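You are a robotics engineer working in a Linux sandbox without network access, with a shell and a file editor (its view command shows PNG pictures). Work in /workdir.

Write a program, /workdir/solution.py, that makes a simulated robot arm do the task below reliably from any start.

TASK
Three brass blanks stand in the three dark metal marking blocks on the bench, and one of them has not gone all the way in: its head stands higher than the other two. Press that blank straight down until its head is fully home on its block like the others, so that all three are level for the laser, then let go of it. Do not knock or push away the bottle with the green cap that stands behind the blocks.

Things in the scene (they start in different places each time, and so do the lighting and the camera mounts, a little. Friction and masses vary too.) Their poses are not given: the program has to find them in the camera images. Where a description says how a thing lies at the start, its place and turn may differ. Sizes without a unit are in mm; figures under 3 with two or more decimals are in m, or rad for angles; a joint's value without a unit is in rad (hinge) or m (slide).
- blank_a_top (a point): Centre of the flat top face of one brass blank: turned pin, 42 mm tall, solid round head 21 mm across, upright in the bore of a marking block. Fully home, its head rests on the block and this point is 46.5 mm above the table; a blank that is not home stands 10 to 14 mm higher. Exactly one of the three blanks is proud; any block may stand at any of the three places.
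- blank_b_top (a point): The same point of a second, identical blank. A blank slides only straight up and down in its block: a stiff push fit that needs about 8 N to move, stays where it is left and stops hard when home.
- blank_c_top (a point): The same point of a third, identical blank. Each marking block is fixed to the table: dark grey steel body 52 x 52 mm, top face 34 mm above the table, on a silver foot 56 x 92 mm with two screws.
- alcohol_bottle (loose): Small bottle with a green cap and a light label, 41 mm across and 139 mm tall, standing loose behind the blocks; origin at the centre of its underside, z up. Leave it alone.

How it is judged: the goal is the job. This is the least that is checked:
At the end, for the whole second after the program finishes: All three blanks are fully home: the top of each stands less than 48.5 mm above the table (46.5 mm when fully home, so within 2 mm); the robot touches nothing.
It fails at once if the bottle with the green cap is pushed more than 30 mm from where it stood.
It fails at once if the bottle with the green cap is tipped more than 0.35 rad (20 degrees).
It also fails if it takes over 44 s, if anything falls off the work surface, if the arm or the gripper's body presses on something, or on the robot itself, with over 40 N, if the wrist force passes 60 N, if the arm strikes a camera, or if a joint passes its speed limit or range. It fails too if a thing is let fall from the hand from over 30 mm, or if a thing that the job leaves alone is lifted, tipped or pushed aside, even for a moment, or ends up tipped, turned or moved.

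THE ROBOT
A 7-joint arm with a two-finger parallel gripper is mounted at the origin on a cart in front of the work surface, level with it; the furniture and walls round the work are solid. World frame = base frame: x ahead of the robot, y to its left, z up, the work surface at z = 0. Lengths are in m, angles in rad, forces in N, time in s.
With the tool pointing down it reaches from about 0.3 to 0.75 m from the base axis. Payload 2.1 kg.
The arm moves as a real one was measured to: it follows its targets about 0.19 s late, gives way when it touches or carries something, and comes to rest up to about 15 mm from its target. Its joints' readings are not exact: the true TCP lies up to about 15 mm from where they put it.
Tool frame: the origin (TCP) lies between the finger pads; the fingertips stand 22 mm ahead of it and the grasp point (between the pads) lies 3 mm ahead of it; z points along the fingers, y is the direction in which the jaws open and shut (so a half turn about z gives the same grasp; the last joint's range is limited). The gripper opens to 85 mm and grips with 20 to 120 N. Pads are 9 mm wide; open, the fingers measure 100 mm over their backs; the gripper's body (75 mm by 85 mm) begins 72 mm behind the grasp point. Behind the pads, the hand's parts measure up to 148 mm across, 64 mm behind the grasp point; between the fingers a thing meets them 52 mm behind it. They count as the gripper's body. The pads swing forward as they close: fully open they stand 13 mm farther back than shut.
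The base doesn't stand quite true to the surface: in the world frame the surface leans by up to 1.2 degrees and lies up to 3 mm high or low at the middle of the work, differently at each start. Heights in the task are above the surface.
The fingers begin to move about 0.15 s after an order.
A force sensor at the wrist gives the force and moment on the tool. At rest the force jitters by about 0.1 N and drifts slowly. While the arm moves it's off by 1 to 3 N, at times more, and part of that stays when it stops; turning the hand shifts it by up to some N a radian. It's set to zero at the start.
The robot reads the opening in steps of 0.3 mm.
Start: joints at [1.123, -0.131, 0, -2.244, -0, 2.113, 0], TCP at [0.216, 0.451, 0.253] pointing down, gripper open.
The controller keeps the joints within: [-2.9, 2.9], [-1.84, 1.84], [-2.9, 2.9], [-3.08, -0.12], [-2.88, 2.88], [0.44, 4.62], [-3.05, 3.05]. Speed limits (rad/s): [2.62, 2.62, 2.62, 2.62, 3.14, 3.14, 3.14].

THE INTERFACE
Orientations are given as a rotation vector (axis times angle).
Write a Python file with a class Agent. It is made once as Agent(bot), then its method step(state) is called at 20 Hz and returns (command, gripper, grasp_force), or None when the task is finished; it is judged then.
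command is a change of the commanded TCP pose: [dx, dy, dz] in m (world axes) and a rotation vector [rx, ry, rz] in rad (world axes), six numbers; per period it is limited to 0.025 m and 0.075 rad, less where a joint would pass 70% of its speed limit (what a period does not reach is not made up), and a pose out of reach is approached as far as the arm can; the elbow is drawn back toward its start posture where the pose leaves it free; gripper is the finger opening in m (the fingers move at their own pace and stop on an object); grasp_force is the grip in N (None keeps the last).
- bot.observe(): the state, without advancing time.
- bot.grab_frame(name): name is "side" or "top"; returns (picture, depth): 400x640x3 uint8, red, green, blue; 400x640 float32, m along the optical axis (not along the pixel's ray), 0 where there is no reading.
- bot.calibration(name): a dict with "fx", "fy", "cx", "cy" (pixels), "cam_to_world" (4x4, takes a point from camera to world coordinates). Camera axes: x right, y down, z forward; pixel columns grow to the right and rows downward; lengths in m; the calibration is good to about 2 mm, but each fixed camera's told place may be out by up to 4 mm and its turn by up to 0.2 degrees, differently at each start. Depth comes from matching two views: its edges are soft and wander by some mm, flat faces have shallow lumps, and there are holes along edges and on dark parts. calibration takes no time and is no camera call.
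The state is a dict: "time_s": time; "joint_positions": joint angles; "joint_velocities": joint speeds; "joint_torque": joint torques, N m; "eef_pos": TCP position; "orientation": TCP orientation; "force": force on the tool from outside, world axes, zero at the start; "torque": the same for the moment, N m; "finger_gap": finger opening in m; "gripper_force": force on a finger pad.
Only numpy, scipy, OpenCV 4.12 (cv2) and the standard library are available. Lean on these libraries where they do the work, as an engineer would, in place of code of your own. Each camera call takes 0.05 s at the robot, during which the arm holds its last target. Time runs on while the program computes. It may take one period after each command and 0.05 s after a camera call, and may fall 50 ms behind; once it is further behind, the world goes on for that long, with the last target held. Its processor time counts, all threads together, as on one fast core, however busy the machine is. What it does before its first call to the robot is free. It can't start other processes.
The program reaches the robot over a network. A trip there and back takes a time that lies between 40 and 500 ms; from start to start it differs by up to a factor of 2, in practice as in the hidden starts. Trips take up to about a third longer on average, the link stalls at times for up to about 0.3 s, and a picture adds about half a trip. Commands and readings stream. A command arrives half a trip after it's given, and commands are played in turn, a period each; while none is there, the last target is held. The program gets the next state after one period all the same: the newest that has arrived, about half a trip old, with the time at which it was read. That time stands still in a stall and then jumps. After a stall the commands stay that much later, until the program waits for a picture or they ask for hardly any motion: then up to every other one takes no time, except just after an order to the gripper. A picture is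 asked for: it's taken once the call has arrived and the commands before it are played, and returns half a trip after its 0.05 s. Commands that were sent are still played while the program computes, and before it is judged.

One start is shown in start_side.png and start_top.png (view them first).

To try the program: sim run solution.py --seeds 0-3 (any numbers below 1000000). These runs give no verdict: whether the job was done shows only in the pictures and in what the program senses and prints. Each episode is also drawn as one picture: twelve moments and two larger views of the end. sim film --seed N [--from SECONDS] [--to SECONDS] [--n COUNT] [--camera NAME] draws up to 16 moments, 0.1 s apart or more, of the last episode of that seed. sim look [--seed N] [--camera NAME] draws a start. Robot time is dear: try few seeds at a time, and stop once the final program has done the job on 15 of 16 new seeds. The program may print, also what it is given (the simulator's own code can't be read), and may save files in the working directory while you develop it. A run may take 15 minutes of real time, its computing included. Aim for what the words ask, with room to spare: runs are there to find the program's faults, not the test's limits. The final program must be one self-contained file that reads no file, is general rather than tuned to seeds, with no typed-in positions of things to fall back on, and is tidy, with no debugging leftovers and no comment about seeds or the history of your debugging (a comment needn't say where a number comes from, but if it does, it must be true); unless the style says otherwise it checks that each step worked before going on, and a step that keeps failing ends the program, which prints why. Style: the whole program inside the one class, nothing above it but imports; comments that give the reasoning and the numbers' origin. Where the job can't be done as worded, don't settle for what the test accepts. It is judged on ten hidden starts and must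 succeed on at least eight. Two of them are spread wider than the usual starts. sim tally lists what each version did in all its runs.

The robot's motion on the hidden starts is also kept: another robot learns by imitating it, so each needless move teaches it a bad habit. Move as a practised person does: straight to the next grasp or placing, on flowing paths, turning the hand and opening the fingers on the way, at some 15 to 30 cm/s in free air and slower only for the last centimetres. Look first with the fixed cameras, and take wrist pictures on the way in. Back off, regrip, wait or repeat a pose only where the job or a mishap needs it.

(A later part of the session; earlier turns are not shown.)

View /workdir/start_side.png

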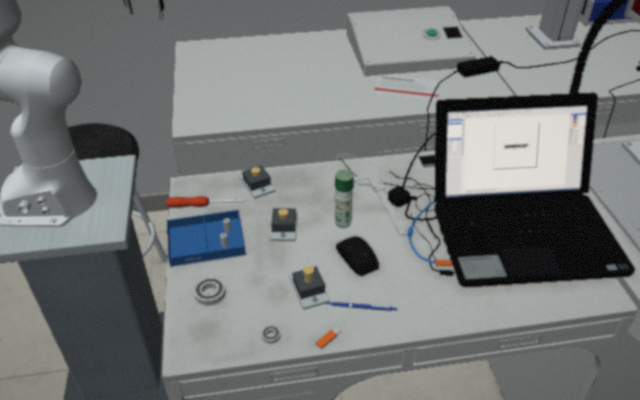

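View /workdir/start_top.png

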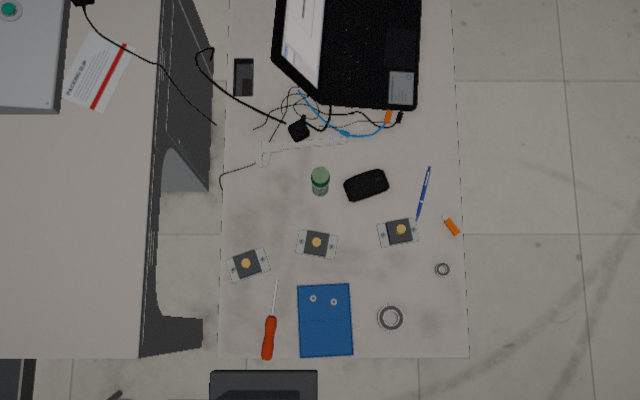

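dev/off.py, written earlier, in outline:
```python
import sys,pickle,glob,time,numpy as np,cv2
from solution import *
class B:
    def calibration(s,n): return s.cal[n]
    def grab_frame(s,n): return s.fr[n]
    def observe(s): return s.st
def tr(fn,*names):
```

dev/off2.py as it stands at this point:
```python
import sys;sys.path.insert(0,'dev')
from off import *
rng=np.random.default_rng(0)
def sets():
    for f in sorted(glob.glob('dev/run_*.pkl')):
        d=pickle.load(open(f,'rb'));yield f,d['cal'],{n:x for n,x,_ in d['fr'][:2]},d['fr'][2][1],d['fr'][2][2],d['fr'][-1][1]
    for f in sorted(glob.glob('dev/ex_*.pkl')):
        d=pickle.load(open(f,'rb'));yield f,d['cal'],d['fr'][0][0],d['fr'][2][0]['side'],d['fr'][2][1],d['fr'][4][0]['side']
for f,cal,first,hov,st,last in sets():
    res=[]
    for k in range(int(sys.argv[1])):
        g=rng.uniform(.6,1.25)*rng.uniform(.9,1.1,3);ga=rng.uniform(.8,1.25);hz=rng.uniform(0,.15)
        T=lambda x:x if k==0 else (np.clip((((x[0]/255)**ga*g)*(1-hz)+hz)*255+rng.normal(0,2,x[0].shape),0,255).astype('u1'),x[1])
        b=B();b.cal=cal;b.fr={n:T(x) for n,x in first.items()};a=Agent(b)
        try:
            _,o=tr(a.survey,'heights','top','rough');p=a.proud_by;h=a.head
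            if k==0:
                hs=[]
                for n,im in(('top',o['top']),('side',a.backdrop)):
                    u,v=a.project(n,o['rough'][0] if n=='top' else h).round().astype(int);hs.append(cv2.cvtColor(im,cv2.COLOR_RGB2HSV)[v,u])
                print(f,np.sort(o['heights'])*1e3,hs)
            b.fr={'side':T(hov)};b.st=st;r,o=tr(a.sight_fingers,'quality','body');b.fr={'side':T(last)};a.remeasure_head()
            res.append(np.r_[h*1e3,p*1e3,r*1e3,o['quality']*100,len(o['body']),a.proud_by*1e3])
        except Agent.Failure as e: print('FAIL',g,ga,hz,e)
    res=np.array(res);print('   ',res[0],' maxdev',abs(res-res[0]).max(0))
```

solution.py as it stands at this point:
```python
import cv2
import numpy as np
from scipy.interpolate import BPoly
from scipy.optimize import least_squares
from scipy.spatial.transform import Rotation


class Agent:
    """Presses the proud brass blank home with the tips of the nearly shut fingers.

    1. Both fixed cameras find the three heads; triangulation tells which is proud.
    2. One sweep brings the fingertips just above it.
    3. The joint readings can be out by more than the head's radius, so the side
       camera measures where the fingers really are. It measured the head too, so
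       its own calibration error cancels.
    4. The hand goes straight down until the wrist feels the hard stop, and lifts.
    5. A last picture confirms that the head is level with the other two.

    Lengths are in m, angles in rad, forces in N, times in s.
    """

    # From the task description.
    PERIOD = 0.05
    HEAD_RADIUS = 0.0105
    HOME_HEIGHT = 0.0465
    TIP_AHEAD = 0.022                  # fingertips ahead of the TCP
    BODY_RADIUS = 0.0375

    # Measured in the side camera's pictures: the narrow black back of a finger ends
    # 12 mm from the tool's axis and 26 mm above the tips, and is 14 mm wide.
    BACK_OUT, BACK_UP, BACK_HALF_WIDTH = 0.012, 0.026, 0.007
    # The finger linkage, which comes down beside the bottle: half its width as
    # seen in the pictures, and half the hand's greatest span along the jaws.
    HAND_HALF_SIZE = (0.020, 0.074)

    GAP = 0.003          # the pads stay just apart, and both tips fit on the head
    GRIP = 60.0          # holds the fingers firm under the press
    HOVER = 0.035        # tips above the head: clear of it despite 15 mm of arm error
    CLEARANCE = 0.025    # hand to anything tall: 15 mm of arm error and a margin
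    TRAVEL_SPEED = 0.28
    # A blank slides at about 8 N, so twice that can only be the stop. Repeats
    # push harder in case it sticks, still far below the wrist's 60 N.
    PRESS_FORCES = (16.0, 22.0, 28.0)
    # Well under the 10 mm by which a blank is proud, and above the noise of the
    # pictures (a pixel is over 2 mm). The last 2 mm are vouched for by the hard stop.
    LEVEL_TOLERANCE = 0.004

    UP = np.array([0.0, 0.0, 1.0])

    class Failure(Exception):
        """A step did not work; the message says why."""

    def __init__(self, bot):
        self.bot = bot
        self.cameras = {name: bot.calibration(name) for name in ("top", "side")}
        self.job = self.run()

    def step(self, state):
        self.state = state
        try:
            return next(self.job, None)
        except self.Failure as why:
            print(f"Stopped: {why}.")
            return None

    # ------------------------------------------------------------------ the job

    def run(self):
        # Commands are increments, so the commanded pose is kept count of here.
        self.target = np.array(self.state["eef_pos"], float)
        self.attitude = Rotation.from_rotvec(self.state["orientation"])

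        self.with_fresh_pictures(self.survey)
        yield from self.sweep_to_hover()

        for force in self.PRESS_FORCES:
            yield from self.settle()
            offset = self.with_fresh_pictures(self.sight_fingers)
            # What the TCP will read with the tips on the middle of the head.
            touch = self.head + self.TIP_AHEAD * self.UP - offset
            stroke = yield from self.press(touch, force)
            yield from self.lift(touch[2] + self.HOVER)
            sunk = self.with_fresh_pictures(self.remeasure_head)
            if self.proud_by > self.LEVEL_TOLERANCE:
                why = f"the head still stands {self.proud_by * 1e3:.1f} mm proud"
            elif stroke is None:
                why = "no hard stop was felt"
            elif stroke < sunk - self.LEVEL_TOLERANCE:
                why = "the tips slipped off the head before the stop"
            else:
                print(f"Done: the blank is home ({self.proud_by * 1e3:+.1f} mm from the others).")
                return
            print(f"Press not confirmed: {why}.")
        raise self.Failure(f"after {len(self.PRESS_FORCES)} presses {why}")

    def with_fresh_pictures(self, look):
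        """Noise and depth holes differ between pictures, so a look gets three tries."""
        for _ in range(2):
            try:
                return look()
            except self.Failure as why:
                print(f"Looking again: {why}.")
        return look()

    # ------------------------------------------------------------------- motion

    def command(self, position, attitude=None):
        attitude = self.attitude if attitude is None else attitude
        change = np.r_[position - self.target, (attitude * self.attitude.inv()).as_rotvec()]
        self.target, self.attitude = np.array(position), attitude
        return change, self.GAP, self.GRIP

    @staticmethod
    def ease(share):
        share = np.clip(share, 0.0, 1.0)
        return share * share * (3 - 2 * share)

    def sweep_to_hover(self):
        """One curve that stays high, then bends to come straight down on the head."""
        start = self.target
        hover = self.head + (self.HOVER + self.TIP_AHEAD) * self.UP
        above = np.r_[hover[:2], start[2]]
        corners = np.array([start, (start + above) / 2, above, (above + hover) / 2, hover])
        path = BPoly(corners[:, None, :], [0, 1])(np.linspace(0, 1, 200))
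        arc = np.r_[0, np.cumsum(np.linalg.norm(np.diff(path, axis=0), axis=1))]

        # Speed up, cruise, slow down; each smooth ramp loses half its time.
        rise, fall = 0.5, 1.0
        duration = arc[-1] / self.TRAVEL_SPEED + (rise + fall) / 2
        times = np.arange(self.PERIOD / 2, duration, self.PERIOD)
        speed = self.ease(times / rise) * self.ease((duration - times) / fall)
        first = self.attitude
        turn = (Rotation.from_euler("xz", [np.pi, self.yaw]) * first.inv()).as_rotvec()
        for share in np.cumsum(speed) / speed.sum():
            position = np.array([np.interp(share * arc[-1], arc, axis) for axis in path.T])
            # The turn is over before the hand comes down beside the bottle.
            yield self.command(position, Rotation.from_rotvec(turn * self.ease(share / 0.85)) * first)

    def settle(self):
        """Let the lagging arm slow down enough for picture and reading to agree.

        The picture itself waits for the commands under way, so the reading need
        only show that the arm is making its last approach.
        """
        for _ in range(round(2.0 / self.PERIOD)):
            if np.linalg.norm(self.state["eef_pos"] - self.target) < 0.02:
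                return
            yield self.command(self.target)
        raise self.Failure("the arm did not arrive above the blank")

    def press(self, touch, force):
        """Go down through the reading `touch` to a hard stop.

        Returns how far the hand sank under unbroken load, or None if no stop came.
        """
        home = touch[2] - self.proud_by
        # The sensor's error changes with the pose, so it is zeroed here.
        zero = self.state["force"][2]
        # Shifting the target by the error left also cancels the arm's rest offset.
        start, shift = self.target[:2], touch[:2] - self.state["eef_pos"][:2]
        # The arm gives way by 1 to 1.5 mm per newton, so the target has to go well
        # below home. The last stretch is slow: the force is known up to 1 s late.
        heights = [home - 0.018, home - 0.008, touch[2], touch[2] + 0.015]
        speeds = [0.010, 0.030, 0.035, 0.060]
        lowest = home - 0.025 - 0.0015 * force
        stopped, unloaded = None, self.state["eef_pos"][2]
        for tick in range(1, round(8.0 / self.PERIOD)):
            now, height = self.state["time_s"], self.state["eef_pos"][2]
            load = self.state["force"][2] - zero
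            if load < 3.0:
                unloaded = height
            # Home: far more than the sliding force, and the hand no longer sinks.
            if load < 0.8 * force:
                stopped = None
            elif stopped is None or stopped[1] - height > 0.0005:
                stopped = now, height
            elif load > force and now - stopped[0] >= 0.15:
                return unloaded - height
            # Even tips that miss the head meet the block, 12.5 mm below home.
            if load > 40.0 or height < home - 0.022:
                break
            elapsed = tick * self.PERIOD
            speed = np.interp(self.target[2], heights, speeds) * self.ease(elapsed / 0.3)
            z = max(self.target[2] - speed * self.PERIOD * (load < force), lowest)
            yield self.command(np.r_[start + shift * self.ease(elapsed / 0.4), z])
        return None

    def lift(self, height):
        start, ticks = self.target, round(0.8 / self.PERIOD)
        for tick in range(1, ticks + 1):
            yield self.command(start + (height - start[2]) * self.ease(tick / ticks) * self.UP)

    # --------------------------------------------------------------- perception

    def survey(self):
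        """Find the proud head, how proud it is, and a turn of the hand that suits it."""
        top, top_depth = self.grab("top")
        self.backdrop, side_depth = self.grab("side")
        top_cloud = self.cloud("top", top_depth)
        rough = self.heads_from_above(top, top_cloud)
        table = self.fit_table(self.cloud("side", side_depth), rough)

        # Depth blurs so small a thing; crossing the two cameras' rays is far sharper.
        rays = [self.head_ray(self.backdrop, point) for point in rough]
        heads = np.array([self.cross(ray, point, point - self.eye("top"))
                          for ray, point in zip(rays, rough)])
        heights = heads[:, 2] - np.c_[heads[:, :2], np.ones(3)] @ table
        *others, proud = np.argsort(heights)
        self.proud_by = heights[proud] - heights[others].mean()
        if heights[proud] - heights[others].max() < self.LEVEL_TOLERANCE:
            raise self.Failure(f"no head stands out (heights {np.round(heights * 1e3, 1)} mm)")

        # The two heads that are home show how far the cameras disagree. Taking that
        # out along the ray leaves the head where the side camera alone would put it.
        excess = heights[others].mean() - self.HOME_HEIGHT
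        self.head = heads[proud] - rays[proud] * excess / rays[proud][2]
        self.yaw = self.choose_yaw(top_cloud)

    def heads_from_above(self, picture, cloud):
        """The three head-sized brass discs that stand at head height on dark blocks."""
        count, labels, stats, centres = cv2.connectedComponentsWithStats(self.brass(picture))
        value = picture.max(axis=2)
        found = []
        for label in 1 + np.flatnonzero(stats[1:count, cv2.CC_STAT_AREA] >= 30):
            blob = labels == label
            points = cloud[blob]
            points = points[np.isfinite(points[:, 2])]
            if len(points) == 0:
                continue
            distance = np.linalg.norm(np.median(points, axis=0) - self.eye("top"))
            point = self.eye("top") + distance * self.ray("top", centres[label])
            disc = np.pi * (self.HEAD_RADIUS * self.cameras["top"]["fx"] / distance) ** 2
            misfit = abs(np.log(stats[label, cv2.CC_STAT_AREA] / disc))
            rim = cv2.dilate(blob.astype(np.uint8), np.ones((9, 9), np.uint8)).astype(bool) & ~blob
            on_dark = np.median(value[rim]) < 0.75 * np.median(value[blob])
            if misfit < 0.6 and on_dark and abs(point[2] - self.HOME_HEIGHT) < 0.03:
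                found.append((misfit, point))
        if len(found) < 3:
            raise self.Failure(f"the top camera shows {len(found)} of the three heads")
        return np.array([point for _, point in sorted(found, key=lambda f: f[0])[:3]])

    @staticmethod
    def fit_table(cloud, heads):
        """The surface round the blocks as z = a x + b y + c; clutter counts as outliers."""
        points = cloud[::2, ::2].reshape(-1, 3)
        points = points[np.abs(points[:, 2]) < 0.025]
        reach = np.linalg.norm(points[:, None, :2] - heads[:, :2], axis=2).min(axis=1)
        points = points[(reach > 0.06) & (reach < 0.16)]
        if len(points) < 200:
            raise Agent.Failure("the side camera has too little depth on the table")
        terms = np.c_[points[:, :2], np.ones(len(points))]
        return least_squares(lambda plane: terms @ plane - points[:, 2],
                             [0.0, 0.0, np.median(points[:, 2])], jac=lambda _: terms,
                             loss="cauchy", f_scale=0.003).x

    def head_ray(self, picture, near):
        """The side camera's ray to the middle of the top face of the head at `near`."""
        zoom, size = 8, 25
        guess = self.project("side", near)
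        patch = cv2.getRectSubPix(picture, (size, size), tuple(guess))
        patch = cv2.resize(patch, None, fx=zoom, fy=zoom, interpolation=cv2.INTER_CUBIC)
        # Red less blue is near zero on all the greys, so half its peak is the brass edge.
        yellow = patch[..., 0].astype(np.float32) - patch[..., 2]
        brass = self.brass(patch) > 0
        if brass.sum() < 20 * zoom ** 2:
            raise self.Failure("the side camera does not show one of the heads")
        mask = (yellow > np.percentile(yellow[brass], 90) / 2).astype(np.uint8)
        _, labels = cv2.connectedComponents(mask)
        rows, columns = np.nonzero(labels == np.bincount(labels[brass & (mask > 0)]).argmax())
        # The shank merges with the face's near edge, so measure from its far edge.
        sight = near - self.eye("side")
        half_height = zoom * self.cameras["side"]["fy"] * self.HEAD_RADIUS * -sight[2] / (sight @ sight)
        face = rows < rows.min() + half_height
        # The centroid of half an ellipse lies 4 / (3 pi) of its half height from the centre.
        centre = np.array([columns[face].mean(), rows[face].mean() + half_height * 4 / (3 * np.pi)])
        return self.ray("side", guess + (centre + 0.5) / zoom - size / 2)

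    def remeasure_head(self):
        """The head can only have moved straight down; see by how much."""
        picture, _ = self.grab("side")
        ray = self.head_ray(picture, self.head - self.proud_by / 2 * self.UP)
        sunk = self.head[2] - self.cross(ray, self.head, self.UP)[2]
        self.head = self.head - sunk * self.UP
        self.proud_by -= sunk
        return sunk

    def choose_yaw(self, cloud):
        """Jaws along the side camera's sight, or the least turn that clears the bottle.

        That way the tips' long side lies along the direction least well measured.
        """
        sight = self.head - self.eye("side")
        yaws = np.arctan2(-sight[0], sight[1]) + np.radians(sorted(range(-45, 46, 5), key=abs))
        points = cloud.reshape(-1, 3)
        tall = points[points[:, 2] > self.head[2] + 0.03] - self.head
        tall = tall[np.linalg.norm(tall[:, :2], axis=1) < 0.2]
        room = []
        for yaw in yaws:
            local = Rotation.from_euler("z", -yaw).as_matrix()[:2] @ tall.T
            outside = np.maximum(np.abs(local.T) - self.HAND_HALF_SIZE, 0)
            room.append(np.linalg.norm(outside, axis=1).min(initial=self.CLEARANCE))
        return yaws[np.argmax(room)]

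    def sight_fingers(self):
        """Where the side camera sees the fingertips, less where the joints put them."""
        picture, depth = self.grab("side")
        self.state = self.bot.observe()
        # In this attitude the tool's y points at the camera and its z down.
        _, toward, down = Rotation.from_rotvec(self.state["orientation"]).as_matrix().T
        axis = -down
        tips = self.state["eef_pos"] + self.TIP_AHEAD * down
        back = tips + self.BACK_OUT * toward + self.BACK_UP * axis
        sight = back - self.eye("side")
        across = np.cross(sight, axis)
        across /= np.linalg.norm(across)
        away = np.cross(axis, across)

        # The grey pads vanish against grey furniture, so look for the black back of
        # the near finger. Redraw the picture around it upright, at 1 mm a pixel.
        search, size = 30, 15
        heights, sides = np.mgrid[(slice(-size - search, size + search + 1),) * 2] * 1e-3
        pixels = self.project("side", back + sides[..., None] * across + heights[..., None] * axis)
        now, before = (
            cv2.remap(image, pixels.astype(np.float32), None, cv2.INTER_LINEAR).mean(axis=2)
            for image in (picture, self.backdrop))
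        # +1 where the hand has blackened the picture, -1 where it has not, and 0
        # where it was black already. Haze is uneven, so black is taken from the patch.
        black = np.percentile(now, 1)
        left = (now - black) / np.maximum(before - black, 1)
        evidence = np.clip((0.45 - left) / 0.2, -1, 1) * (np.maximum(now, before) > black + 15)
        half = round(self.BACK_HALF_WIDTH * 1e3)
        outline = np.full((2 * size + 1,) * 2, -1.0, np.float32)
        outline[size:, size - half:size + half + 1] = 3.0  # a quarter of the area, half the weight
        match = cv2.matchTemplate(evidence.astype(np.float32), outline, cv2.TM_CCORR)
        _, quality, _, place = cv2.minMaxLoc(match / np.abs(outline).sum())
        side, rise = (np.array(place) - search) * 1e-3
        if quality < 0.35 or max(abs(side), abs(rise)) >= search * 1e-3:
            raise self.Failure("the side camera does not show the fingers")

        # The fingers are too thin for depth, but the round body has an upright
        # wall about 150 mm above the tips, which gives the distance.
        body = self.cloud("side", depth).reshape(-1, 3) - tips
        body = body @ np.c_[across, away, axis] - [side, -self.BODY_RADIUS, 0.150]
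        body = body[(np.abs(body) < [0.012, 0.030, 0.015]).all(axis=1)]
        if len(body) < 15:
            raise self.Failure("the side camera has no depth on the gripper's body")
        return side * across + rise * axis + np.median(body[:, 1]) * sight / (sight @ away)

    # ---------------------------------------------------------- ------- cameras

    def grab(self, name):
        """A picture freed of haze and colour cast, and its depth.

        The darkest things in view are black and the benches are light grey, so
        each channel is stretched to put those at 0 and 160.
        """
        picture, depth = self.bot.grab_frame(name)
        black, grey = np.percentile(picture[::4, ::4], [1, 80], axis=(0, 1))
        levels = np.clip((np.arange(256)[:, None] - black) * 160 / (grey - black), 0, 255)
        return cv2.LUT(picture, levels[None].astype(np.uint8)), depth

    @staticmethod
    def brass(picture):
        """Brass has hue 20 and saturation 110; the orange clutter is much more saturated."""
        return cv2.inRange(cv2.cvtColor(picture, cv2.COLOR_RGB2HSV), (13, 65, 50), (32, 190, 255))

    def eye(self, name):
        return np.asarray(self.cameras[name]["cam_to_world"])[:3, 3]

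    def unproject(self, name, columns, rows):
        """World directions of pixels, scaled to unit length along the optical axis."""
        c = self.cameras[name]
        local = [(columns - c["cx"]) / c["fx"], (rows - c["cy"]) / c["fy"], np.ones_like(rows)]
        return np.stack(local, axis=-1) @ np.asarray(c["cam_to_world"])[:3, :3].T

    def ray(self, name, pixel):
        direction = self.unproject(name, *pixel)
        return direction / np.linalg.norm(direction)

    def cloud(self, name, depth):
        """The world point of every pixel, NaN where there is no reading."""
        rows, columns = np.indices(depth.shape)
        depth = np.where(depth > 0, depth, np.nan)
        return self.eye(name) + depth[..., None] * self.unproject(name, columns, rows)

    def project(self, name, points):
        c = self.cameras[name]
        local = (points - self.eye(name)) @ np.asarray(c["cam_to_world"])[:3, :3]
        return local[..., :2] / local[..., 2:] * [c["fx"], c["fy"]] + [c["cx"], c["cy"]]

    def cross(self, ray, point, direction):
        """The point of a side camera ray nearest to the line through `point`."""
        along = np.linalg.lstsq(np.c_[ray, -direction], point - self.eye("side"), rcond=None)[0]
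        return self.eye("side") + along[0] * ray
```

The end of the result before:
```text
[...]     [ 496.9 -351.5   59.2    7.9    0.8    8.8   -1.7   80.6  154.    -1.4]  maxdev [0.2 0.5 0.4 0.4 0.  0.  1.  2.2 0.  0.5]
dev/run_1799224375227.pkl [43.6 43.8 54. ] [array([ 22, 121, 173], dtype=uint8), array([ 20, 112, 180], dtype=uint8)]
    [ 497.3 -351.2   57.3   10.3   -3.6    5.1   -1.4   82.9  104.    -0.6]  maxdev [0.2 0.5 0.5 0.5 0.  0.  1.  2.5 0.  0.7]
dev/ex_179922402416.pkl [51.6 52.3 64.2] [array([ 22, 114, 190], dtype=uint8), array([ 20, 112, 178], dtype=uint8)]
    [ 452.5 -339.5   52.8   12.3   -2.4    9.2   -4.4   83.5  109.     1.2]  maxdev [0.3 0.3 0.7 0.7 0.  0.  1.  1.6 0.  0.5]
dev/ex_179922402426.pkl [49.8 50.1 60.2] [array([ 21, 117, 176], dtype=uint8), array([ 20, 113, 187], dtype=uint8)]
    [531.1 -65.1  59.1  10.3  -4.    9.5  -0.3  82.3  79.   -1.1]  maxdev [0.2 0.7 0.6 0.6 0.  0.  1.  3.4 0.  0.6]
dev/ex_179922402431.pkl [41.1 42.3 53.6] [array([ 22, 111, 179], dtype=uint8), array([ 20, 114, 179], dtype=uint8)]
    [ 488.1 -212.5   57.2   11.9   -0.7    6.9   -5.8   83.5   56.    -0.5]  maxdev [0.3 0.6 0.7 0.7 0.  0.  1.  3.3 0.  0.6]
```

```bash
cd /workdir; cat > dev/tr.py <<'E'
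import sys,pickle,numpy as np
np.set_printoptions(precision=1,suppress=True,linewidth=160)
d=pickle.load(open(sys.argv[1],'rb'));L=d['log']
for i in range(2,len(L),2):
    st,t=L[i];p=L[i-2][0];dt=st['time_s']-p['time_s']
    print('%.2f'%st['time_s'],st['eef_pos']*1e3,t*1e3,'v %.0f'%(np.linalg.norm(st['eef_pos']-p['eef_pos'])/max(dt,1e-3)*1e3),st['force'],'gap %.1f'%(st['finger_gap']*1e3))
print([s['time_s'] for _,_,s in d['fr']])
E
python3 dev/tr.py dev/run_1799224375225.pkl; sim film --seed 6 --from 4.5 --to 9.5 --n 12 --camera side
```

```text
0.73 [216.4 450.4 253.1] [217.4 447.4 253.1] v 0 [-0. -0.  0.] gap 85.5
0.83 [216.3 450.4 253.1] [220.7 438.1 253.1] v 0 [0.  0.1 0.1] gap 85.5
0.94 [216.3 450.4 253.1] [226.6 421.  253.1] v 0 [ 0.   0.1 -0.1] gap 85.5
0.95 [216.4 450.4 253.1] [234.9 397.5 253.1] v 2 [ 0.  0. -0.] gap 85.5
0.95 [216.4 450.4 253.1] [244.1 371.1 253. ] v 0 [ 0.  0. -0.] gap 85.5
1.23 [218.2 446.9 250.8] [253.3 344.7 253. ] v 16 [ 1.  -0.1 -0.2] gap 49.6
1.33 [220.1 444.  249.5] [262.6 318.3 252.9] v 37 [ 0.7 -0.   0.1] gap 34.3
1.42 [221.1 442.2 249. ] [271.8 291.8 252.8] v 26 [-0.5  1.1  0.3] gap 22.0
1.53 [224.9 433.4 247.9] [281.1 265.4 252.7] v 82 [-0.3  1.1  0.6] gap 4.5
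1.64 [234.  414.8 247.1] [290.3 239.  252.5] v 192 [-1.6  1.3 -0.4] gap 2.9
1.74 [246.4 390.6 247.2] [299.6 212.6 252.2] v 272 [-0.2  0.5 -0.4] gap 2.9
1.82 [257.1 367.9 247.9] [308.8 186.1 251.9] v 301 [-0.3  0.1 -0.2] gap 2.9
1.93 [269.4 337.7 248.9] [318.1 159.7 251.4] v 302 [ 0.   0.5 -1. ] gap 2.9
2.04 [279.7 307.5 249.6] [327.3 133.3 250.9] v 295 [-0.3 -0.   0.3] gap 2.9
2.13 [287.6 282.3 249.9] [336.6 106.9 250.3] v 288 [ 0.1  0.9 -0.2] gap 2.9
2.23 [296.2 255.  249.9] [345.8  80.4 249.6] v 286 [ 1.  -0.5 -0.7] gap 2.9
2.34 [305.5 225.6 249.8] [355.1  54.  248.7] v 285 [0.2 0.5 0.2] gap 2.9
2.44 [314.3 198.4 249.6] [364.3  27.6 247.7] v 285 [-0. -1. -0.] gap 2.9
2.53 [322.3 173.6 249.4] [373.5   1.2 246.6] v 285 [ 2.  -0.8  1.5] gap 2.9
2.63 [331.1 146.7 249.1] [382.8 -25.2 245.2] v 283 [ 0.9 -0.4  1.2] gap 2.9
2.73 [339.7 119.9 248.8] [392.  -51.6 243.6] v 282 [ 2.3  0.4 -1.8] gap 2.9
2.83 [347.2  95.2 248.4] [401.2 -77.9 241.7] v 281 [ 1.1 -1.9  2.5] gap 2.9
2.93 [354.  66. 247.] [ 410.5 -104.3  239.5] v 277 [ 0.5 -1.4 -1.5] gap 2.9
3.02 [358.   41.7 245.9] [ 419.7 -130.6  236.9] v 269 [-0.  -1.1 -0.3] gap 2.9
3.13 [363.8  13.8 245.5] [ 428.9 -156.9  233.9] v 264 [0.3 1.1 1.3] gap 2.9
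3.24 [371.8 -13.6 245.4] [ 438.  -183.1  230.3] v 262 [ 1.2 -0.8  1.2] gap 2.9
3.33 [379.4 -36.9 244.9] [ 447.2 -209.2  226. ] v 268 [ 1.5 -0.6  0.9] gap 2.9
3.44 [388.8 -65.3 243.6] [ 456.3 -235.2  220.7] v 276 [ 1.9 -0.3  1.4] gap 2.9
3.53 [396.7 -90.1 242. ] [ 465.2 -260.9  214.2] v 285 [ 1.1 -2.2 -1.2] gap 2.9
3.63 [ 405.2 -117.2  239.8] [ 474.1 -286.   205.9] v 284 [ 0.  -2.1  1. ] gap 2.9
3.73 [ 413.  -140.8  237.6] [ 482.2 -309.4  195.1] v 272 [ 1.9 -2.2 -0.1] gap 2.9
3.84 [ 423.1 -170.2  234.2] [ 489.1 -328.9  181.4] v 268 [ 1.1 -2.6 -0.3] gap 2.9
3.92 [ 430.3 -191.1  231.3] [ 493.7 -342.3  165. ] v 268 [ 2.  -1.8 -1.5] gap 2.9
4.03 [ 439.8 -218.2  226.8] [ 496.  -348.7  148.6] v 268 [ 0.7 -3.  -0.4] gap 2.9
4.14 [ 449.4 -245.1  221. ] [ 496.7 -350.8  135.2] v 269 [ 1.7 -2.  -0.2] gap 2.9
4.23 [ 457.4 -267.7  214.7] [ 496.9 -351.2  125.6] v 270 [ 1.5 -1.5  0.5] gap 2.9
4.33 [ 465.4 -292.   205.6] [ 496.9 -351.3  119.8] v 272 [ 1.6 -1.3  1.4] gap 2.9
4.43 [ 472.6 -313.7  193.3] [ 496.9 -351.3  117.1] v 260 [ 1.2 -1.5  1. ] gap 2.9
4.53 [ 478.1 -329.2  178.9] [ 496.9 -351.3  116.3] v 239 [ 0.6 -3.7  0.8] gap 2.9
4.63 [ 482.8 -340.5  158.8] [ 496.9 -351.3  116.3] v 217 [ 0.9 -3.   0.7] gap 2.9
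4.74 [ 485.5 -345.4  139.5] [ 496.9 -351.3  116.3] v 185 [ 1.6 -2.3  0. ] gap 2.9
5.42 [ 492.3 -347.   113.6] [ 497.5 -353.4  115.3] v 40 [ 1.  -2.2  0.1] gap 2.9
5.51 [ 492.4 -347.   113.6] [ 498.8 -357.9  111.6] v 1 [ 1.  -2.1  0.3] gap 2.9
5.60 [ 492.5 -346.9  113.6] [ 500.2 -362.5  105.8] v 2 [ 0.9 -2.1  0.1] gap 2.9
5.71 [ 492.8 -346.6  113.5] [ 500.8 -364.6   99.8] v 4 [ 1.1 -2.   0.1] gap 2.9
5.82 [ 493.3 -346.6  113.5] [ 500.8 -364.6   93.8] v 5 [ 0.8 -1.9  0.3] gap 2.9
5.90 [ 493.8 -347.7  113.4] [ 500.8 -364.6   88.6] v 14 [ 1.3 -1.6  0.3] gap 2.9
6.00 [ 494.3 -350.8  111.6] [ 500.8 -364.6   84.2] v 36 [ 1.2 -1.6  0.3] gap 2.9
6.12 [ 494.6 -354.9  106.3] [ 500.8 -364.6   80.5] v 58 [ 0.6 -2.7  0.8] gap 2.9
6.21 [ 494.6 -356.8  100.2] [ 500.8 -364.6   77.1] v 69 [ 0.5 -2.1  1.1] gap 2.9
6.31 [ 494.8 -357.4   93.2] [ 500.8 -364.6   73.7] v 70 [ 1.  -2.2  0.2] gap 2.9
6.38 [ 495.  -357.2   88.5] [ 500.8 -364.6   70.5] v 63 [ 1.  -1.7  0.2] gap 2.9
6.52 [ 495.2 -357.4   85.8] [ 500.8 -364.6   67.4] v 20 [-2.   0.1  7.1] gap 2.9
6.60 [ 495.1 -357.3   85.4] [ 500.8 -364.6   64.4] v 5 [-1.3 -0.8  7.2] gap 2.9
6.72 [ 495.  -357.4   84.9] [ 500.8 -364.6   61.8] v 4 [-1.4 -0.5  7.4] gap 2.9
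6.81 [ 495.  -357.4   84.3] [ 500.8 -364.6   59.8] v 7 [-1.3 -0.4  8.1] gap 2.9
6.88 [ 495.  -357.4   83.4] [ 500.8 -364.6   58.1] v 14 [-1.5 -0.5  7.9] gap 2.9
7.02 [ 495.  -357.4   80.2] [ 500.8 -364.6   56.8] v 23 [-1.9 -0.2  8.3] gap 2.9
7.11 [ 495.  -357.4   77.6] [ 500.8 -364.6   55.7] v 28 [-2.1  0.2  8.6] gap 2.9
7.22 [ 495.1 -357.6   76.5] [ 500.8 -364.6   55.7] v 11 [-5.2  2.2 16. ] gap 2.9
7.31 [ 495.  -357.6   76.4] [ 500.8 -364.6   56.3] v 1 [-4.8  2.1 16.4] gap 2.9
7.41 [ 495.  -357.6   76.4] [ 500.8 -364.6   61.3] v 1 [-4.3  1.9 16.6] gap 2.9
7.51 [ 494.9 -357.6   76.4] [ 500.8 -364.6   69.9] v 1 [-4.1  1.6 16.6] gap 2.9
7.62 [ 494.9 -357.6   76.3] [ 500.8 -364.6   80.6] v 0 [-3.9  1.5 16.6] gap 2.9
7.68 [ 494.9 -357.6   76.4] [ 500.8 -364.6   92.1] v 0 [-3.7  1.6 16.1] gap 2.9
7.82 [ 495.  -357.6   76.5] [ 500.8 -364.6  102.8] v 1 [-3.   1.1 11.7] gap 2.9
7.91 [ 495.1 -357.6   76.7] [ 500.8 -364.6  111.3] v 2 [-2.4  0.8  7.3] gap 2.9
8.02 [ 495.6 -357.8   77.2] [ 500.8 -364.6  116.3] v 7 [ 1.3 -1.8 -0.7] gap 2.9
8.11 [ 497.8 -359.7   79.7] [ 500.8 -364.6  117. ] v 42 [ 0.9 -2.1 -0.4] gap 2.9
[0.2583, 0.5917, 5.3667, 8.4833]
picture: /workdir/pics/part_0_6.png
```

View /workdir/pics/part_0_6.png

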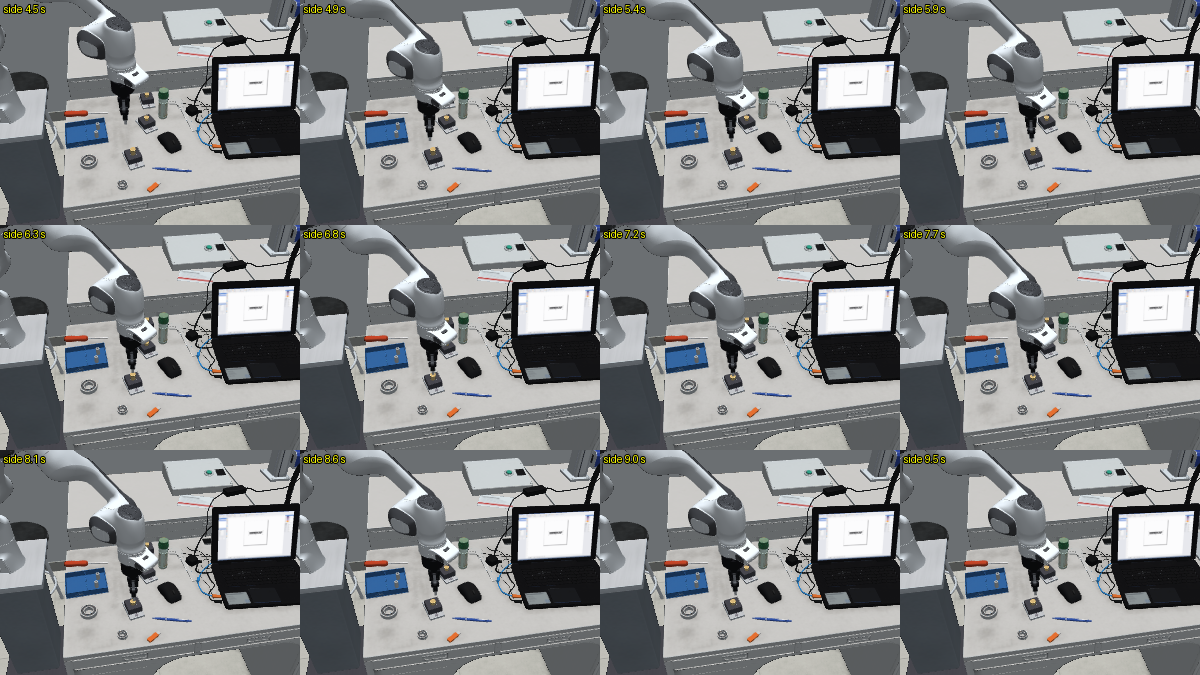

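```bash
cd /workdir; sed -i 's|range(round(2.0 / self.PERIOD))|range(round(3.0 / self.PERIOD))|; s|self.target) < 0.02:|self.target) < 0.025:|' solution.py
cat solution.py dev/wrap.txt > dev/t.py
cat dev/t.py - > dev/t_yaw.py <<'E'
    def choose_yaw(s,c): return super().choose_yaw(c)+(.6 if int(s.cameras['side']['cam_to_world'][0][3]*1e6)%2 else -.6)
E
cat dev/t.py - > dev/t_miss.py <<'E'
B2=Agent
class Agent(B2):
    n=0
    def sight_fingers(s):
        s.n+=1;return super().sight_fingers()+([.02,0,0] if s.n==1 else [0,0,0])
E
sim run dev/t_yaw.py --seeds 7-8; sim run dev/t_miss.py --seeds 4
cat > dev/off3.py <<'E'
import sys;sys.path.insert(0,'dev')
from off import *
for f in sorted(glob.glob('dev/run_*.pkl'))[:3]:
    d=pickle.load(open(f,'rb'));b=B();b.cal=d['cal'];b.fr={n:x for n,x,_ in d['fr'][:2]};a=Agent(b);a.survey()
    _,hov,b.st=d['fr'][2];b.fr={'side':hov};r0=a.sight_fingers();back0=a.backdrop.copy()
    u,v=a.project('side',b.st['eef_pos']+r0).round().astype(int);out=[]
    for du in (20,16,14,12,10,8,5,0):
        m=np.zeros((400,640),'f4');cv2.ellipse(m,(int(u+du),int(v)),(14,20),0,0,360,1,-1);m=cv2.GaussianBlur(m,(0,0),1)[...,None]
        blk=np.percentile(hov[0],1)+5
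        a.backdrop=(back0*(1-m)+5*m).astype('u1');b.fr={'side':((hov[0]*(1-m)+blk*m).astype('u1'),hov[1])}
        try: r,o=tr(a.sight_fingers,'quality');out.append((du,((r-r0)*1e3).round().tolist(),round(o['quality'],2)))
        except Agent.Failure: out.append((du,'fail'))
    print(out)
E
python3 dev/off3.py
```

```text
seed 7: ran (10.97 s)
  peaks (forces smoothed over 0.04 s; joint_speed as a share of its limit): {'wrist_N': 19.44, 'joint_speed': 0.29}
  printed:
    head [ 438.6 -317.4   59.6] proud 10.1 yaw -37
    t 5.64 off [ 0.1  2.5 -2.2] rest [-5.5  3.6 -1.9]
    t 8.14 stroke 11.8 stop-home [-1.7  0.9 -3.2] F [-6.3  2.8 16.3]
    Done: the blank is home (+0.7 mm from the others).
    /workdir/dev/run_1799224512810.pkl
seed 8: ran (9.54 s, 0.06 s of it while the program computed)
  peaks (forces smoothed over 0.04 s; joint_speed as a share of its limit): {'wrist_N': 22.18, 'joint_speed': 0.23}
  printed:
    head [498.2 -48.6  54.5] proud 11.2 yaw 31
    t 4.79 off [-4.7  5.8 -4.9] rest [-6.6 -0.3 -1.2]
    t 6.84 stroke 12.6 stop-home [-1.6 -0.2  2.2] F [-8.9 -0.1 18.3]
    Done: the blank is home (-0.3 mm from the others).
    /workdir/dev/run_1799224512047.pkl
seed 7 drawn, picture: /workdir/pics/film_14_7.png
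seed 8 drawn, picture: /workdir/pics/film_14_8.png
2 run
seed 4: ran (16.59 s)
  peaks (forces smoothed over 0.04 s; joint_speed as a share of its limit): {'wrist_N': 25.56, 'joint_speed': 0.25}
  printed:
    head [ 599.4 -161.3   57.2] proud 11.1 yaw -10
    t 4.85 off [-5.   0.6 -4.7] rest [-7.5  2.  -0.2]
    t 8.27 stroke 0.9 stop-home [ 3.1 -0.5 -9.3] F [-6.4  1.3 16.3]
    Press not confirmed: the head still stands 11.1 mm proud.
    t 9.98 off [-4.9  0.9 -5.1] rest [ 3.1  1.  -2.7]
    t 13.95 stroke 13.3 stop-home [-11.2   2.7   2.1] F [-7.9  2.7 22.2]
    Done: the blank is home (+0.7 mm from the others).
    /workdir/dev/run_1799224525746.pkl
seed 4 drawn, picture: /workdir/pics/film_15_4.png
1 run
[(20, [-1.0, 0.0, 0.0], 0.81), (16, [0.0, 0.0, 0.0], 0.64), (14, [-4.0, 0.0, 26.0], 0.55), (12, [-4.0, 0.0, 29.0], 0.58), (10, [-5.0, 0.0, 32.0], 0.54), (8, 'fail'), (5, 'fail'), (0, 'fail')]
[(20, [-1.0, 0.0, 0.0], 0.8), (16, [-0.0, -0.0, -1.0], 0.67), (14, [-4.0, 0.0, 24.0], 0.54), (12, [-5.0, 0.0, 26.0], 0.59), (10, [-5.0, 0.0, 28.0], 0.57), (8, [-5.0, 0.0, 29.0], 0.44), (5, 'fail'), (0, 'fail')]
[(20, [0.0, 0.0, 0.0], 0.75), (16, [1.0, -0.0, -1.0], 0.58), (14, [-4.0, 0.0, 21.0], 0.57), (12, [-4.0, 0.0, 22.0], 0.57), (10, 'fail'), (8, 'fail'), (5, 'fail'), (0, 'fail')]
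```

```bash
cd /workdir; python3 - <<'E'
s=open('solution.py').read()
s=s.replace('''        for force in self.PRESS_FORCES:
            yield from self.settle()
''','''        for attempt, force in enumerate(self.PRESS_FORCES):
            if attempt:
                # Joint friction leaves the arm on the other side of its target after
                # a lift, so a repeat too is aimed from the end of a downward move.
                yield from self.move_to_height(self.target[2] - self.HOVER)
            yield from self.settle()
''')
s=s.replace("self.lift(touch[2] + self.HOVER)","self.move_to_height(touch[2] + 2 * self.HOVER)").replace("def lift(self","def move_to_height(self")
s=s.replace("round(0.8 / self.PERIOD)","round(0.9 / self.PERIOD)")
open('solution.py','w').write(s)
E
cat solution.py dev/wrap.txt > dev/t.py
cat dev/t.py - > dev/t_miss.py <<'E'
B2=Agent
class Agent(B2):
    n=0
    def sight_fingers(s):
        s.n+=1;return super().sight_fingers()+([.02,0,0] if s.n==1 else [0,0,0])
E
sim run dev/t_miss.py --seeds 4; sim run dev/t.py --seeds 14;  cat solution.py
```

```text
seed 4: ran (17.37 s)
  peaks (forces smoothed over 0.04 s; joint_speed as a share of its limit): {'wrist_N': 25.36, 'joint_speed': 0.25}
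  printed:
    head [ 599.4 -161.3   57.2] proud 11.1 yaw -10
    t 4.85 off [-5.   0.6 -4.7] rest [-7.5  2.  -0.2]
    t 8.27 stroke 0.9 stop-home [ 3.1 -0.5 -9.3] F [-6.4  1.3 16.3]
    Press not confirmed: the head still stands 11.1 mm proud.
    t 10.94 off [-4.5  3.6 -2.1] rest [-2.   2.4  0.3]
    t 14.57 stroke 11.1 stop-home [-6.2  1.4  5.4] F [-8.3  2.2 22. ]
    Done: the blank is home (+0.7 mm from the others).
    /workdir/dev/run_1799224560975.pkl
seed 4 drawn, picture: /workdir/pics/film_16_4.png
1 run
seed 14: ran (9.75 s, 0.05 s of it while the program computed)
  peaks (forces smoothed over 0.04 s; joint_speed as a share of its limit): {'wrist_N': 18.65, 'joint_speed': 0.25}
  printed:
    head [ 623.9 -129.3   57.8] proud 9.2 yaw -11
    t 4.55 off [-6.8  2.  -4.4] rest [-8.3  1.4 -2.8]
    t 7.06 stroke 11.3 stop-home [ 0.   2.  -1.9] F [-6.4  1.2 16.1]
    Done: the blank is home (-0.6 mm from the others).
    /workdir/dev/run_1799224568346.pkl
seed 14 drawn, picture: /workdir/pics/film_17_14.png
1 run
import cv2
import numpy as np
from scipy.interpolate import BPoly
from scipy.optimize import least_squares
from scipy.spatial.transform import Rotation


class Agent:
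    """Presses the proud brass blank home with the tips of the nearly shut fingers.

    1. Both fixed cameras find the three heads; triangulation tells which is proud.
    2. One sweep brings the fingertips just above it.
    3. The joint readings can be out by more than the head's radius, so the side
       camera measures where the fingers really are. It measured the head too, so
       its own calibration error cancels.
    4. The hand goes straight down until the wrist feels the hard stop, and lifts.
    5. A last picture confirms that the head is level with the other two.

    Lengths are in m, angles in rad, forces in N, times in s.
    """

    # From the task description.
    PERIOD = 0.05
    HEAD_RADIUS = 0.0105
    HOME_HEIGHT = 0.0465
    TIP_AHEAD = 0.022                  # fingertips ahead of the TCP
    BODY_RADIUS = 0.0375

    # Measured in the side camera's pictures: the narrow black back of a finger ends
    # 12 mm from the tool's axis and 26 mm above the tips, and is 14 mm wide.
    BACK_OUT, BACK_UP, BACK_HALF_WIDTH = 0.012, 0.026, 0.007
    # The finger linkage, which comes down beside the bottle: half its width as
    # seen in the pictures, and half the hand's greatest span along the jaws.
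    HAND_HALF_SIZE = (0.020, 0.074)

    GAP = 0.003          # the pads stay just apart, and both tips fit on the head
    GRIP = 60.0          # holds the fingers firm under the press
    HOVER = 0.035        # tips above the head: clear of it despite 15 mm of arm error
    CLEARANCE = 0.025    # hand to anything tall: 15 mm of arm error and a margin
    TRAVEL_SPEED = 0.28
    # A blank slides at about 8 N, so twice that can only be the stop. Repeats
    # push harder in case it sticks, still far below the wrist's 60 N.
    PRESS_FORCES = (16.0, 22.0, 28.0)
    # Well under the 10 mm by which a blank is proud, and above the noise of the
    # pictures (a pixel is over 2 mm). The last 2 mm are vouched for by the hard stop.
    LEVEL_TOLERANCE = 0.004

    UP = np.array([0.0, 0.0, 1.0])

    class Failure(Exception):
        """A step did not work; the message says why."""

    def __init__(self, bot):
        self.bot = bot
        self.cameras = {name: bot.calibration(name) for name in ("top", "side")}
        self.job = self.run()

    def step(self, state):
        self.state = state
        try:
            return next(self.job, None)
        except self.Failure as why:
            print(f"Stopped: {why}.")
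            return None

    # ------------------------------------------------------------------ the job

    def run(self):
        # Commands are increments, so the commanded pose is kept count of here.
        self.target = np.array(self.state["eef_pos"], float)
        self.attitude = Rotation.from_rotvec(self.state["orientation"])

        self.with_fresh_pictures(self.survey)
        yield from self.sweep_to_hover()

        for attempt, force in enumerate(self.PRESS_FORCES):
            if attempt:
                # Joint friction leaves the arm on the other side of its target after
                # a lift, so a repeat too is aimed from the end of a downward move.
                yield from self.move_to_height(self.target[2] - self.HOVER)
            yield from self.settle()
            offset = self.with_fresh_pictures(self.sight_fingers)
            # What the TCP will read with the tips on the middle of the head.
            touch = self.head + self.TIP_AHEAD * self.UP - offset
            stroke = yield from self.press(touch, force)
            yield from self.move_to_height(touch[2] + 2 * self.HOVER)
            sunk = self.with_fresh_pictures(self.remeasure_head)
            if self.proud_by > self.LEVEL_TOLERANCE:
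                why = f"the head still stands {self.proud_by * 1e3:.1f} mm proud"
            elif stroke is None:
                why = "no hard stop was felt"
            elif stroke < sunk - self.LEVEL_TOLERANCE:
                why = "the tips slipped off the head before the stop"
            else:
                print(f"Done: the blank is home ({self.proud_by * 1e3:+.1f} mm from the others).")
                return
            print(f"Press not confirmed: {why}.")
        raise self.Failure(f"after {len(self.PRESS_FORCES)} presses {why}")

    def with_fresh_pictures(self, look):
        """Noise and depth holes differ between pictures, so a look gets three tries."""
        for _ in range(2):
            try:
                return look()
            except self.Failure as why:
                print(f"Looking again: {why}.")
        return look()

    # ------------------------------------------------------------------- motion

    def command(self, position, attitude=None):
        attitude = self.attitude if attitude is None else attitude
        change = np.r_[position - self.target, (attitude * self.attitude.inv()).as_rotvec()]
        self.target, self.attitude = np.array(position), attitude
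        return change, self.GAP, self.GRIP

    @staticmethod
    def ease(share):
        share = np.clip(share, 0.0, 1.0)
        return share * share * (3 - 2 * share)

    def sweep_to_hover(self):
        """One curve that stays high, then bends to come straight down on the head."""
        start = self.target
        hover = self.head + (self.HOVER + self.TIP_AHEAD) * self.UP
        above = np.r_[hover[:2], start[2]]
        corners = np.array([start, (start + above) / 2, above, (above + hover) / 2, hover])
        path = BPoly(corners[:, None, :], [0, 1])(np.linspace(0, 1, 200))
        arc = np.r_[0, np.cumsum(np.linalg.norm(np.diff(path, axis=0), axis=1))]

        # Speed up, cruise, slow down; each smooth ramp loses half its time.
        rise, fall = 0.5, 1.0
        duration = arc[-1] / self.TRAVEL_SPEED + (rise + fall) / 2
        times = np.arange(self.PERIOD / 2, duration, self.PERIOD)
        speed = self.ease(times / rise) * self.ease((duration - times) / fall)
        first = self.attitude
        turn = (Rotation.from_euler("xz", [np.pi, self.yaw]) * first.inv()).as_rotvec()
        for share in np.cumsum(speed) / speed.sum():
            position = np.array([np.interp(share * arc[-1], arc, axis) for axis in path.T])
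            # The turn is over before the hand comes down beside the bottle.
            yield self.command(position, Rotation.from_rotvec(turn * self.ease(share / 0.85)) * first)

    def settle(self):
        """Let the lagging arm slow down enough for picture and reading to agree.

        The picture itself waits for the commands under way, so the reading need
        only show that the arm is making its last approach.
        """
        for _ in range(round(3.0 / self.PERIOD)):
            if np.linalg.norm(self.state["eef_pos"] - self.target) < 0.025:
                return
            yield self.command(self.target)
        raise self.Failure("the arm did not arrive above the blank")

    def press(self, touch, force):
        """Go down through the reading `touch` to a hard stop.

        Returns how far the hand sank under unbroken load, or None if no stop came.
        """
        home = touch[2] - self.proud_by
        # The sensor's error changes with the pose, so it is zeroed here.
        zero = self.state["force"][2]
        # Shifting the target by the error left also cancels the arm's rest offset.
        start, shift = self.target[:2], touch[:2] - self.state["eef_pos"][:2]
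        # The arm gives way by 1 to 1.5 mm per newton, so the target has to go well
        # below home. The last stretch is slow: the force is known up to 1 s late.
        heights = [home - 0.018, home - 0.008, touch[2], touch[2] + 0.015]
        speeds = [0.010, 0.030, 0.035, 0.060]
        lowest = home - 0.025 - 0.0015 * force
        stopped, unloaded = None, self.state["eef_pos"][2]
        for tick in range(1, round(8.0 / self.PERIOD)):
            now, height = self.state["time_s"], self.state["eef_pos"][2]
            load = self.state["force"][2] - zero
            if load < 3.0:
                unloaded = height
            # Home: far more than the sliding force, and the hand no longer sinks.
            if load < 0.8 * force:
                stopped = None
            elif stopped is None or stopped[1] - height > 0.0005:
                stopped = now, height
            elif load > force and now - stopped[0] >= 0.15:
                return unloaded - height
            # Even tips that miss the head meet the block, 12.5 mm below home.
            if load > 40.0 or height < home - 0.022:
                break
            elapsed = tick * self.PERIOD
            speed = np.interp(self.target[2], heights, speeds) * self.ease(elapsed / 0.3)
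            z = max(self.target[2] - speed * self.PERIOD * (load < force), lowest)
            yield self.command(np.r_[start + shift * self.ease(elapsed / 0.4), z])
        return None

    def move_to_height(self, height):
        start, ticks = self.target, round(0.9 / self.PERIOD)
        for tick in range(1, ticks + 1):
            yield self.command(start + (height - start[2]) * self.ease(tick / ticks) * self.UP)

    # --------------------------------------------------------------- perception

    def survey(self):
        """Find the proud head, how proud it is, and a turn of the hand that suits it."""
        top, top_depth = self.grab("top")
        self.backdrop, side_depth = self.grab("side")
        top_cloud = self.cloud("top", top_depth)
        rough = self.heads_from_above(top, top_cloud)
        table = self.fit_table(self.cloud("side", side_depth), rough)

        # Depth blurs so small a thing; crossing the two cameras' rays is far sharper.
        rays = [self.head_ray(self.backdrop, point) for point in rough]
        heads = np.array([self.cross(ray, point, point - self.eye("top"))
                          for ray, point in zip(rays, rough)])
        heights = heads[:, 2] - np.c_[heads[:, :2], np.ones(3)] @ table
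        *others, proud = np.argsort(heights)
        self.proud_by = heights[proud] - heights[others].mean()
        if heights[proud] - heights[others].max() < self.LEVEL_TOLERANCE:
            raise self.Failure(f"no head stands out (heights {np.round(heights * 1e3, 1)} mm)")

        # The two heads that are home show how far the cameras disagree. Taking that
        # out along the ray leaves the head where the side camera alone would put it.
        excess = heights[others].mean() - self.HOME_HEIGHT
        self.head = heads[proud] - rays[proud] * excess / rays[proud][2]
        self.yaw = self.choose_yaw(top_cloud)

    def heads_from_above(self, picture, cloud):
        """The three head-sized brass discs that stand at head height on dark blocks."""
        count, labels, stats, centres = cv2.connectedComponentsWithStats(self.brass(picture))
        value = picture.max(axis=2)
        found = []
        for label in 1 + np.flatnonzero(stats[1:count, cv2.CC_STAT_AREA] >= 30):
            blob = labels == label
            points = cloud[blob]
            points = points[np.isfinite(points[:, 2])]
            if len(points) == 0:
                continue
            distance = np.linalg.norm(np.median(points, axis=0) - self.eye("top"))
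            point = self.eye("top") + distance * self.ray("top", centres[label])
            disc = np.pi * (self.HEAD_RADIUS * self.cameras["top"]["fx"] / distance) ** 2
            misfit = abs(np.log(stats[label, cv2.CC_STAT_AREA] / disc))
            rim = cv2.dilate(blob.astype(np.uint8), np.ones((9, 9), np.uint8)).astype(bool) & ~blob
            on_dark = np.median(value[rim]) < 0.75 * np.median(value[blob])
            if misfit < 0.6 and on_dark and abs(point[2] - self.HOME_HEIGHT) < 0.03:
                found.append((misfit, point))
        if len(found) < 3:
            raise self.Failure(f"the top camera shows {len(found)} of the three heads")
        return np.array([point for _, point in sorted(found, key=lambda f: f[0])[:3]])

    @staticmethod
    def fit_table(cloud, heads):
        """The surface round the blocks as z = a x + b y + c; clutter counts as outliers."""
        points = cloud[::2, ::2].reshape(-1, 3)
        points = points[np.abs(points[:, 2]) < 0.025]
        reach = np.linalg.norm(points[:, None, :2] - heads[:, :2], axis=2).min(axis=1)
        points = points[(reach > 0.06) & (reach < 0.16)]
        if len(points) < 200:
            raise Agent.Failure("the side camera has too little depth on the table")
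        terms = np.c_[points[:, :2], np.ones(len(points))]
        return least_squares(lambda plane: terms @ plane - points[:, 2],
                             [0.0, 0.0, np.median(points[:, 2])], jac=lambda _: terms,
                             loss="cauchy", f_scale=0.003).x

    def head_ray(self, picture, near):
        """The side camera's ray to the middle of the top face of the head at `near`."""
        zoom, size = 8, 25
        guess = self.project("side", near)
        patch = cv2.getRectSubPix(picture, (size, size), tuple(guess))
        patch = cv2.resize(patch, None, fx=zoom, fy=zoom, interpolation=cv2.INTER_CUBIC)
        # Red less blue is near zero on all the greys, so half its peak is the brass edge.
        yellow = patch[..., 0].astype(np.float32) - patch[..., 2]
        brass = self.brass(patch) > 0
        if brass.sum() < 20 * zoom ** 2:
            raise self.Failure("the side camera does not show one of the heads")
        mask = (yellow > np.percentile(yellow[brass], 90) / 2).astype(np.uint8)
        _, labels = cv2.connectedComponents(mask)
        rows, columns = np.nonzero(labels == np.bincount(labels[brass & (mask > 0)]).argmax())
        # The shank merges with the face's near edge, so measure from its far edge.
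        sight = near - self.eye("side")
        half_height = zoom * self.cameras["side"]["fy"] * self.HEAD_RADIUS * -sight[2] / (sight @ sight)
        face = rows < rows.min() + half_height
        # The centroid of half an ellipse lies 4 / (3 pi) of its half height from the centre.
        centre = np.array([columns[face].mean(), rows[face].mean() + half_height * 4 / (3 * np.pi)])
        return self.ray("side", guess + (centre + 0.5) / zoom - size / 2)

    def remeasure_head(self):
        """The head can only have moved straight down; see by how much."""
        picture, _ = self.grab("side")
        ray = self.head_ray(picture, self.head - self.proud_by / 2 * self.UP)
        sunk = self.head[2] - self.cross(ray, self.head, self.UP)[2]
        self.head = self.head - sunk * self.UP
        self.proud_by -= sunk
        return sunk

    def choose_yaw(self, cloud):
        """Jaws along the side camera's sight, or the least turn that clears the bottle.

        That way the tips' long side lies along the direction least well measured.
        """
        sight = self.head - self.eye("side")
        yaws = np.arctan2(-sight[0], sight[1]) + np.radians(sorted(range(-45, 46, 5), key=abs))
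        points = cloud.reshape(-1, 3)
        tall = points[points[:, 2] > self.head[2] + 0.03] - self.head
        tall = tall[np.linalg.norm(tall[:, :2], axis=1) < 0.2]
        room = []
        for yaw in yaws:
            local = Rotation.from_euler("z", -yaw).as_matrix()[:2] @ tall.T
            outside = np.maximum(np.abs(local.T) - self.HAND_HALF_SIZE, 0)
            room.append(np.linalg.norm(outside, axis=1).min(initial=self.CLEARANCE))
        return yaws[np.argmax(room)]

    def sight_fingers(self):
        """Where the side camera sees the fingertips, less where the joints put them."""
        picture, depth = self.grab("side")
        self.state = self.bot.observe()
        # In this attitude the tool's y points at the camera and its z down.
        _, toward, down = Rotation.from_rotvec(self.state["orientation"]).as_matrix().T
        axis = -down
        tips = self.state["eef_pos"] + self.TIP_AHEAD * down
        back = tips + self.BACK_OUT * toward + self.BACK_UP * axis
        sight = back - self.eye("side")
        across = np.cross(sight, axis)
        across /= np.linalg.norm(across)
        away = np.cross(axis, across)

        # The grey pads vanish against grey furniture, so look for the black back of
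        # the near finger. Redraw the picture around it upright, at 1 mm a pixel.
        search, size = 30, 15
        heights, sides = np.mgrid[(slice(-size - search, size + search + 1),) * 2] * 1e-3
        pixels = self.project("side", back + sides[..., None] * across + heights[..., None] * axis)
        now, before = (
            cv2.remap(image, pixels.astype(np.float32), None, cv2.INTER_LINEAR).mean(axis=2)
            for image in (picture, self.backdrop))
        # +1 where the hand has blackened the picture, -1 where it has not, and 0
        # where it was black already. Haze is uneven, so black is taken from the patch.
        black = np.percentile(now, 1)
        left = (now - black) / np.maximum(before - black, 1)
        evidence = np.clip((0.45 - left) / 0.2, -1, 1) * (np.maximum(now, before) > black + 15)
        half = round(self.BACK_HALF_WIDTH * 1e3)
        outline = np.full((2 * size + 1,) * 2, -1.0, np.float32)
        outline[size:, size - half:size + half + 1] = 3.0  # a quarter of the area, half the weight
        match = cv2.matchTemplate(evidence.astype(np.float32), outline, cv2.TM_CCORR)
        _, quality, _, place = cv2.minMaxLoc(match / np.abs(outline).sum())
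        side, rise = (np.array(place) - search) * 1e-3
        if quality < 0.35 or max(abs(side), abs(rise)) >= search * 1e-3:
            raise self.Failure("the side camera does not show the fingers")

        # The fingers are too thin for depth, but the round body has an upright
        # wall about 150 mm above the tips, which gives the distance.
        body = self.cloud("side", depth).reshape(-1, 3) - tips
        body = body @ np.c_[across, away, axis] - [side, -self.BODY_RADIUS, 0.150]
        body = body[(np.abs(body) < [0.012, 0.030, 0.015]).all(axis=1)]
        if len(body) < 15:
            raise self.Failure("the side camera has no depth on the gripper's body")
        return side * across + rise * axis + np.median(body[:, 1]) * sight / (sight @ away)

    # ---------------------------------------------------------- ------- cameras

    def grab(self, name):
        """A picture freed of haze and colour cast, and its depth.

        The darkest things in view are black and the benches are light grey, so
        each channel is stretched to put those at 0 and 160.
        """
        picture, depth = self.bot.grab_frame(name)
        black, grey = np.percentile(picture[::4, ::4], [1, 80], axis=(0, 1))
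        levels = np.clip((np.arange(256)[:, None] - black) * 160 / (grey - black), 0, 255)
        return cv2.LUT(picture, levels[None].astype(np.uint8)), depth

    @staticmethod
    def brass(picture):
        """Brass has hue 20 and saturation 110; the orange clutter is much more saturated."""
        return cv2.inRange(cv2.cvtColor(picture, cv2.COLOR_RGB2HSV), (13, 65, 50), (32, 190, 255))

    def eye(self, name):
        return np.asarray(self.cameras[name]["cam_to_world"])[:3, 3]

    def unproject(self, name, columns, rows):
        """World directions of pixels, scaled to unit length along the optical axis."""
        c = self.cameras[name]
        local = [(columns - c["cx"]) / c["fx"], (rows - c["cy"]) / c["fy"], np.ones_like(rows)]
        return np.stack(local, axis=-1) @ np.asarray(c["cam_to_world"])[:3, :3].T

    def ray(self, name, pixel):
        direction = self.unproject(name, *pixel)
        return direction / np.linalg.norm(direction)

    def cloud(self, name, depth):
        """The world point of every pixel, NaN where there is no reading."""
        rows, columns = np.indices(depth.shape)
        depth = np.where(depth > 0, depth, np.nan)
        return self.eye(name) + depth[..., None] * self.unproject(name, columns, rows)

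    def project(self, name, points):
        c = self.cameras[name]
        local = (points - self.eye(name)) @ np.asarray(c["cam_to_world"])[:3, :3]
        return local[..., :2] / local[..., 2:] * [c["fx"], c["fy"]] + [c["cx"], c["cy"]]

    def cross(self, ray, point, direction):
        """The point of a side camera ray nearest to the line through `point`."""
        along = np.linalg.lstsq(np.c_[ray, -direction], point - self.eye("side"), rcond=None)[0]
        return self.eye("side") + along[0] * ray
```

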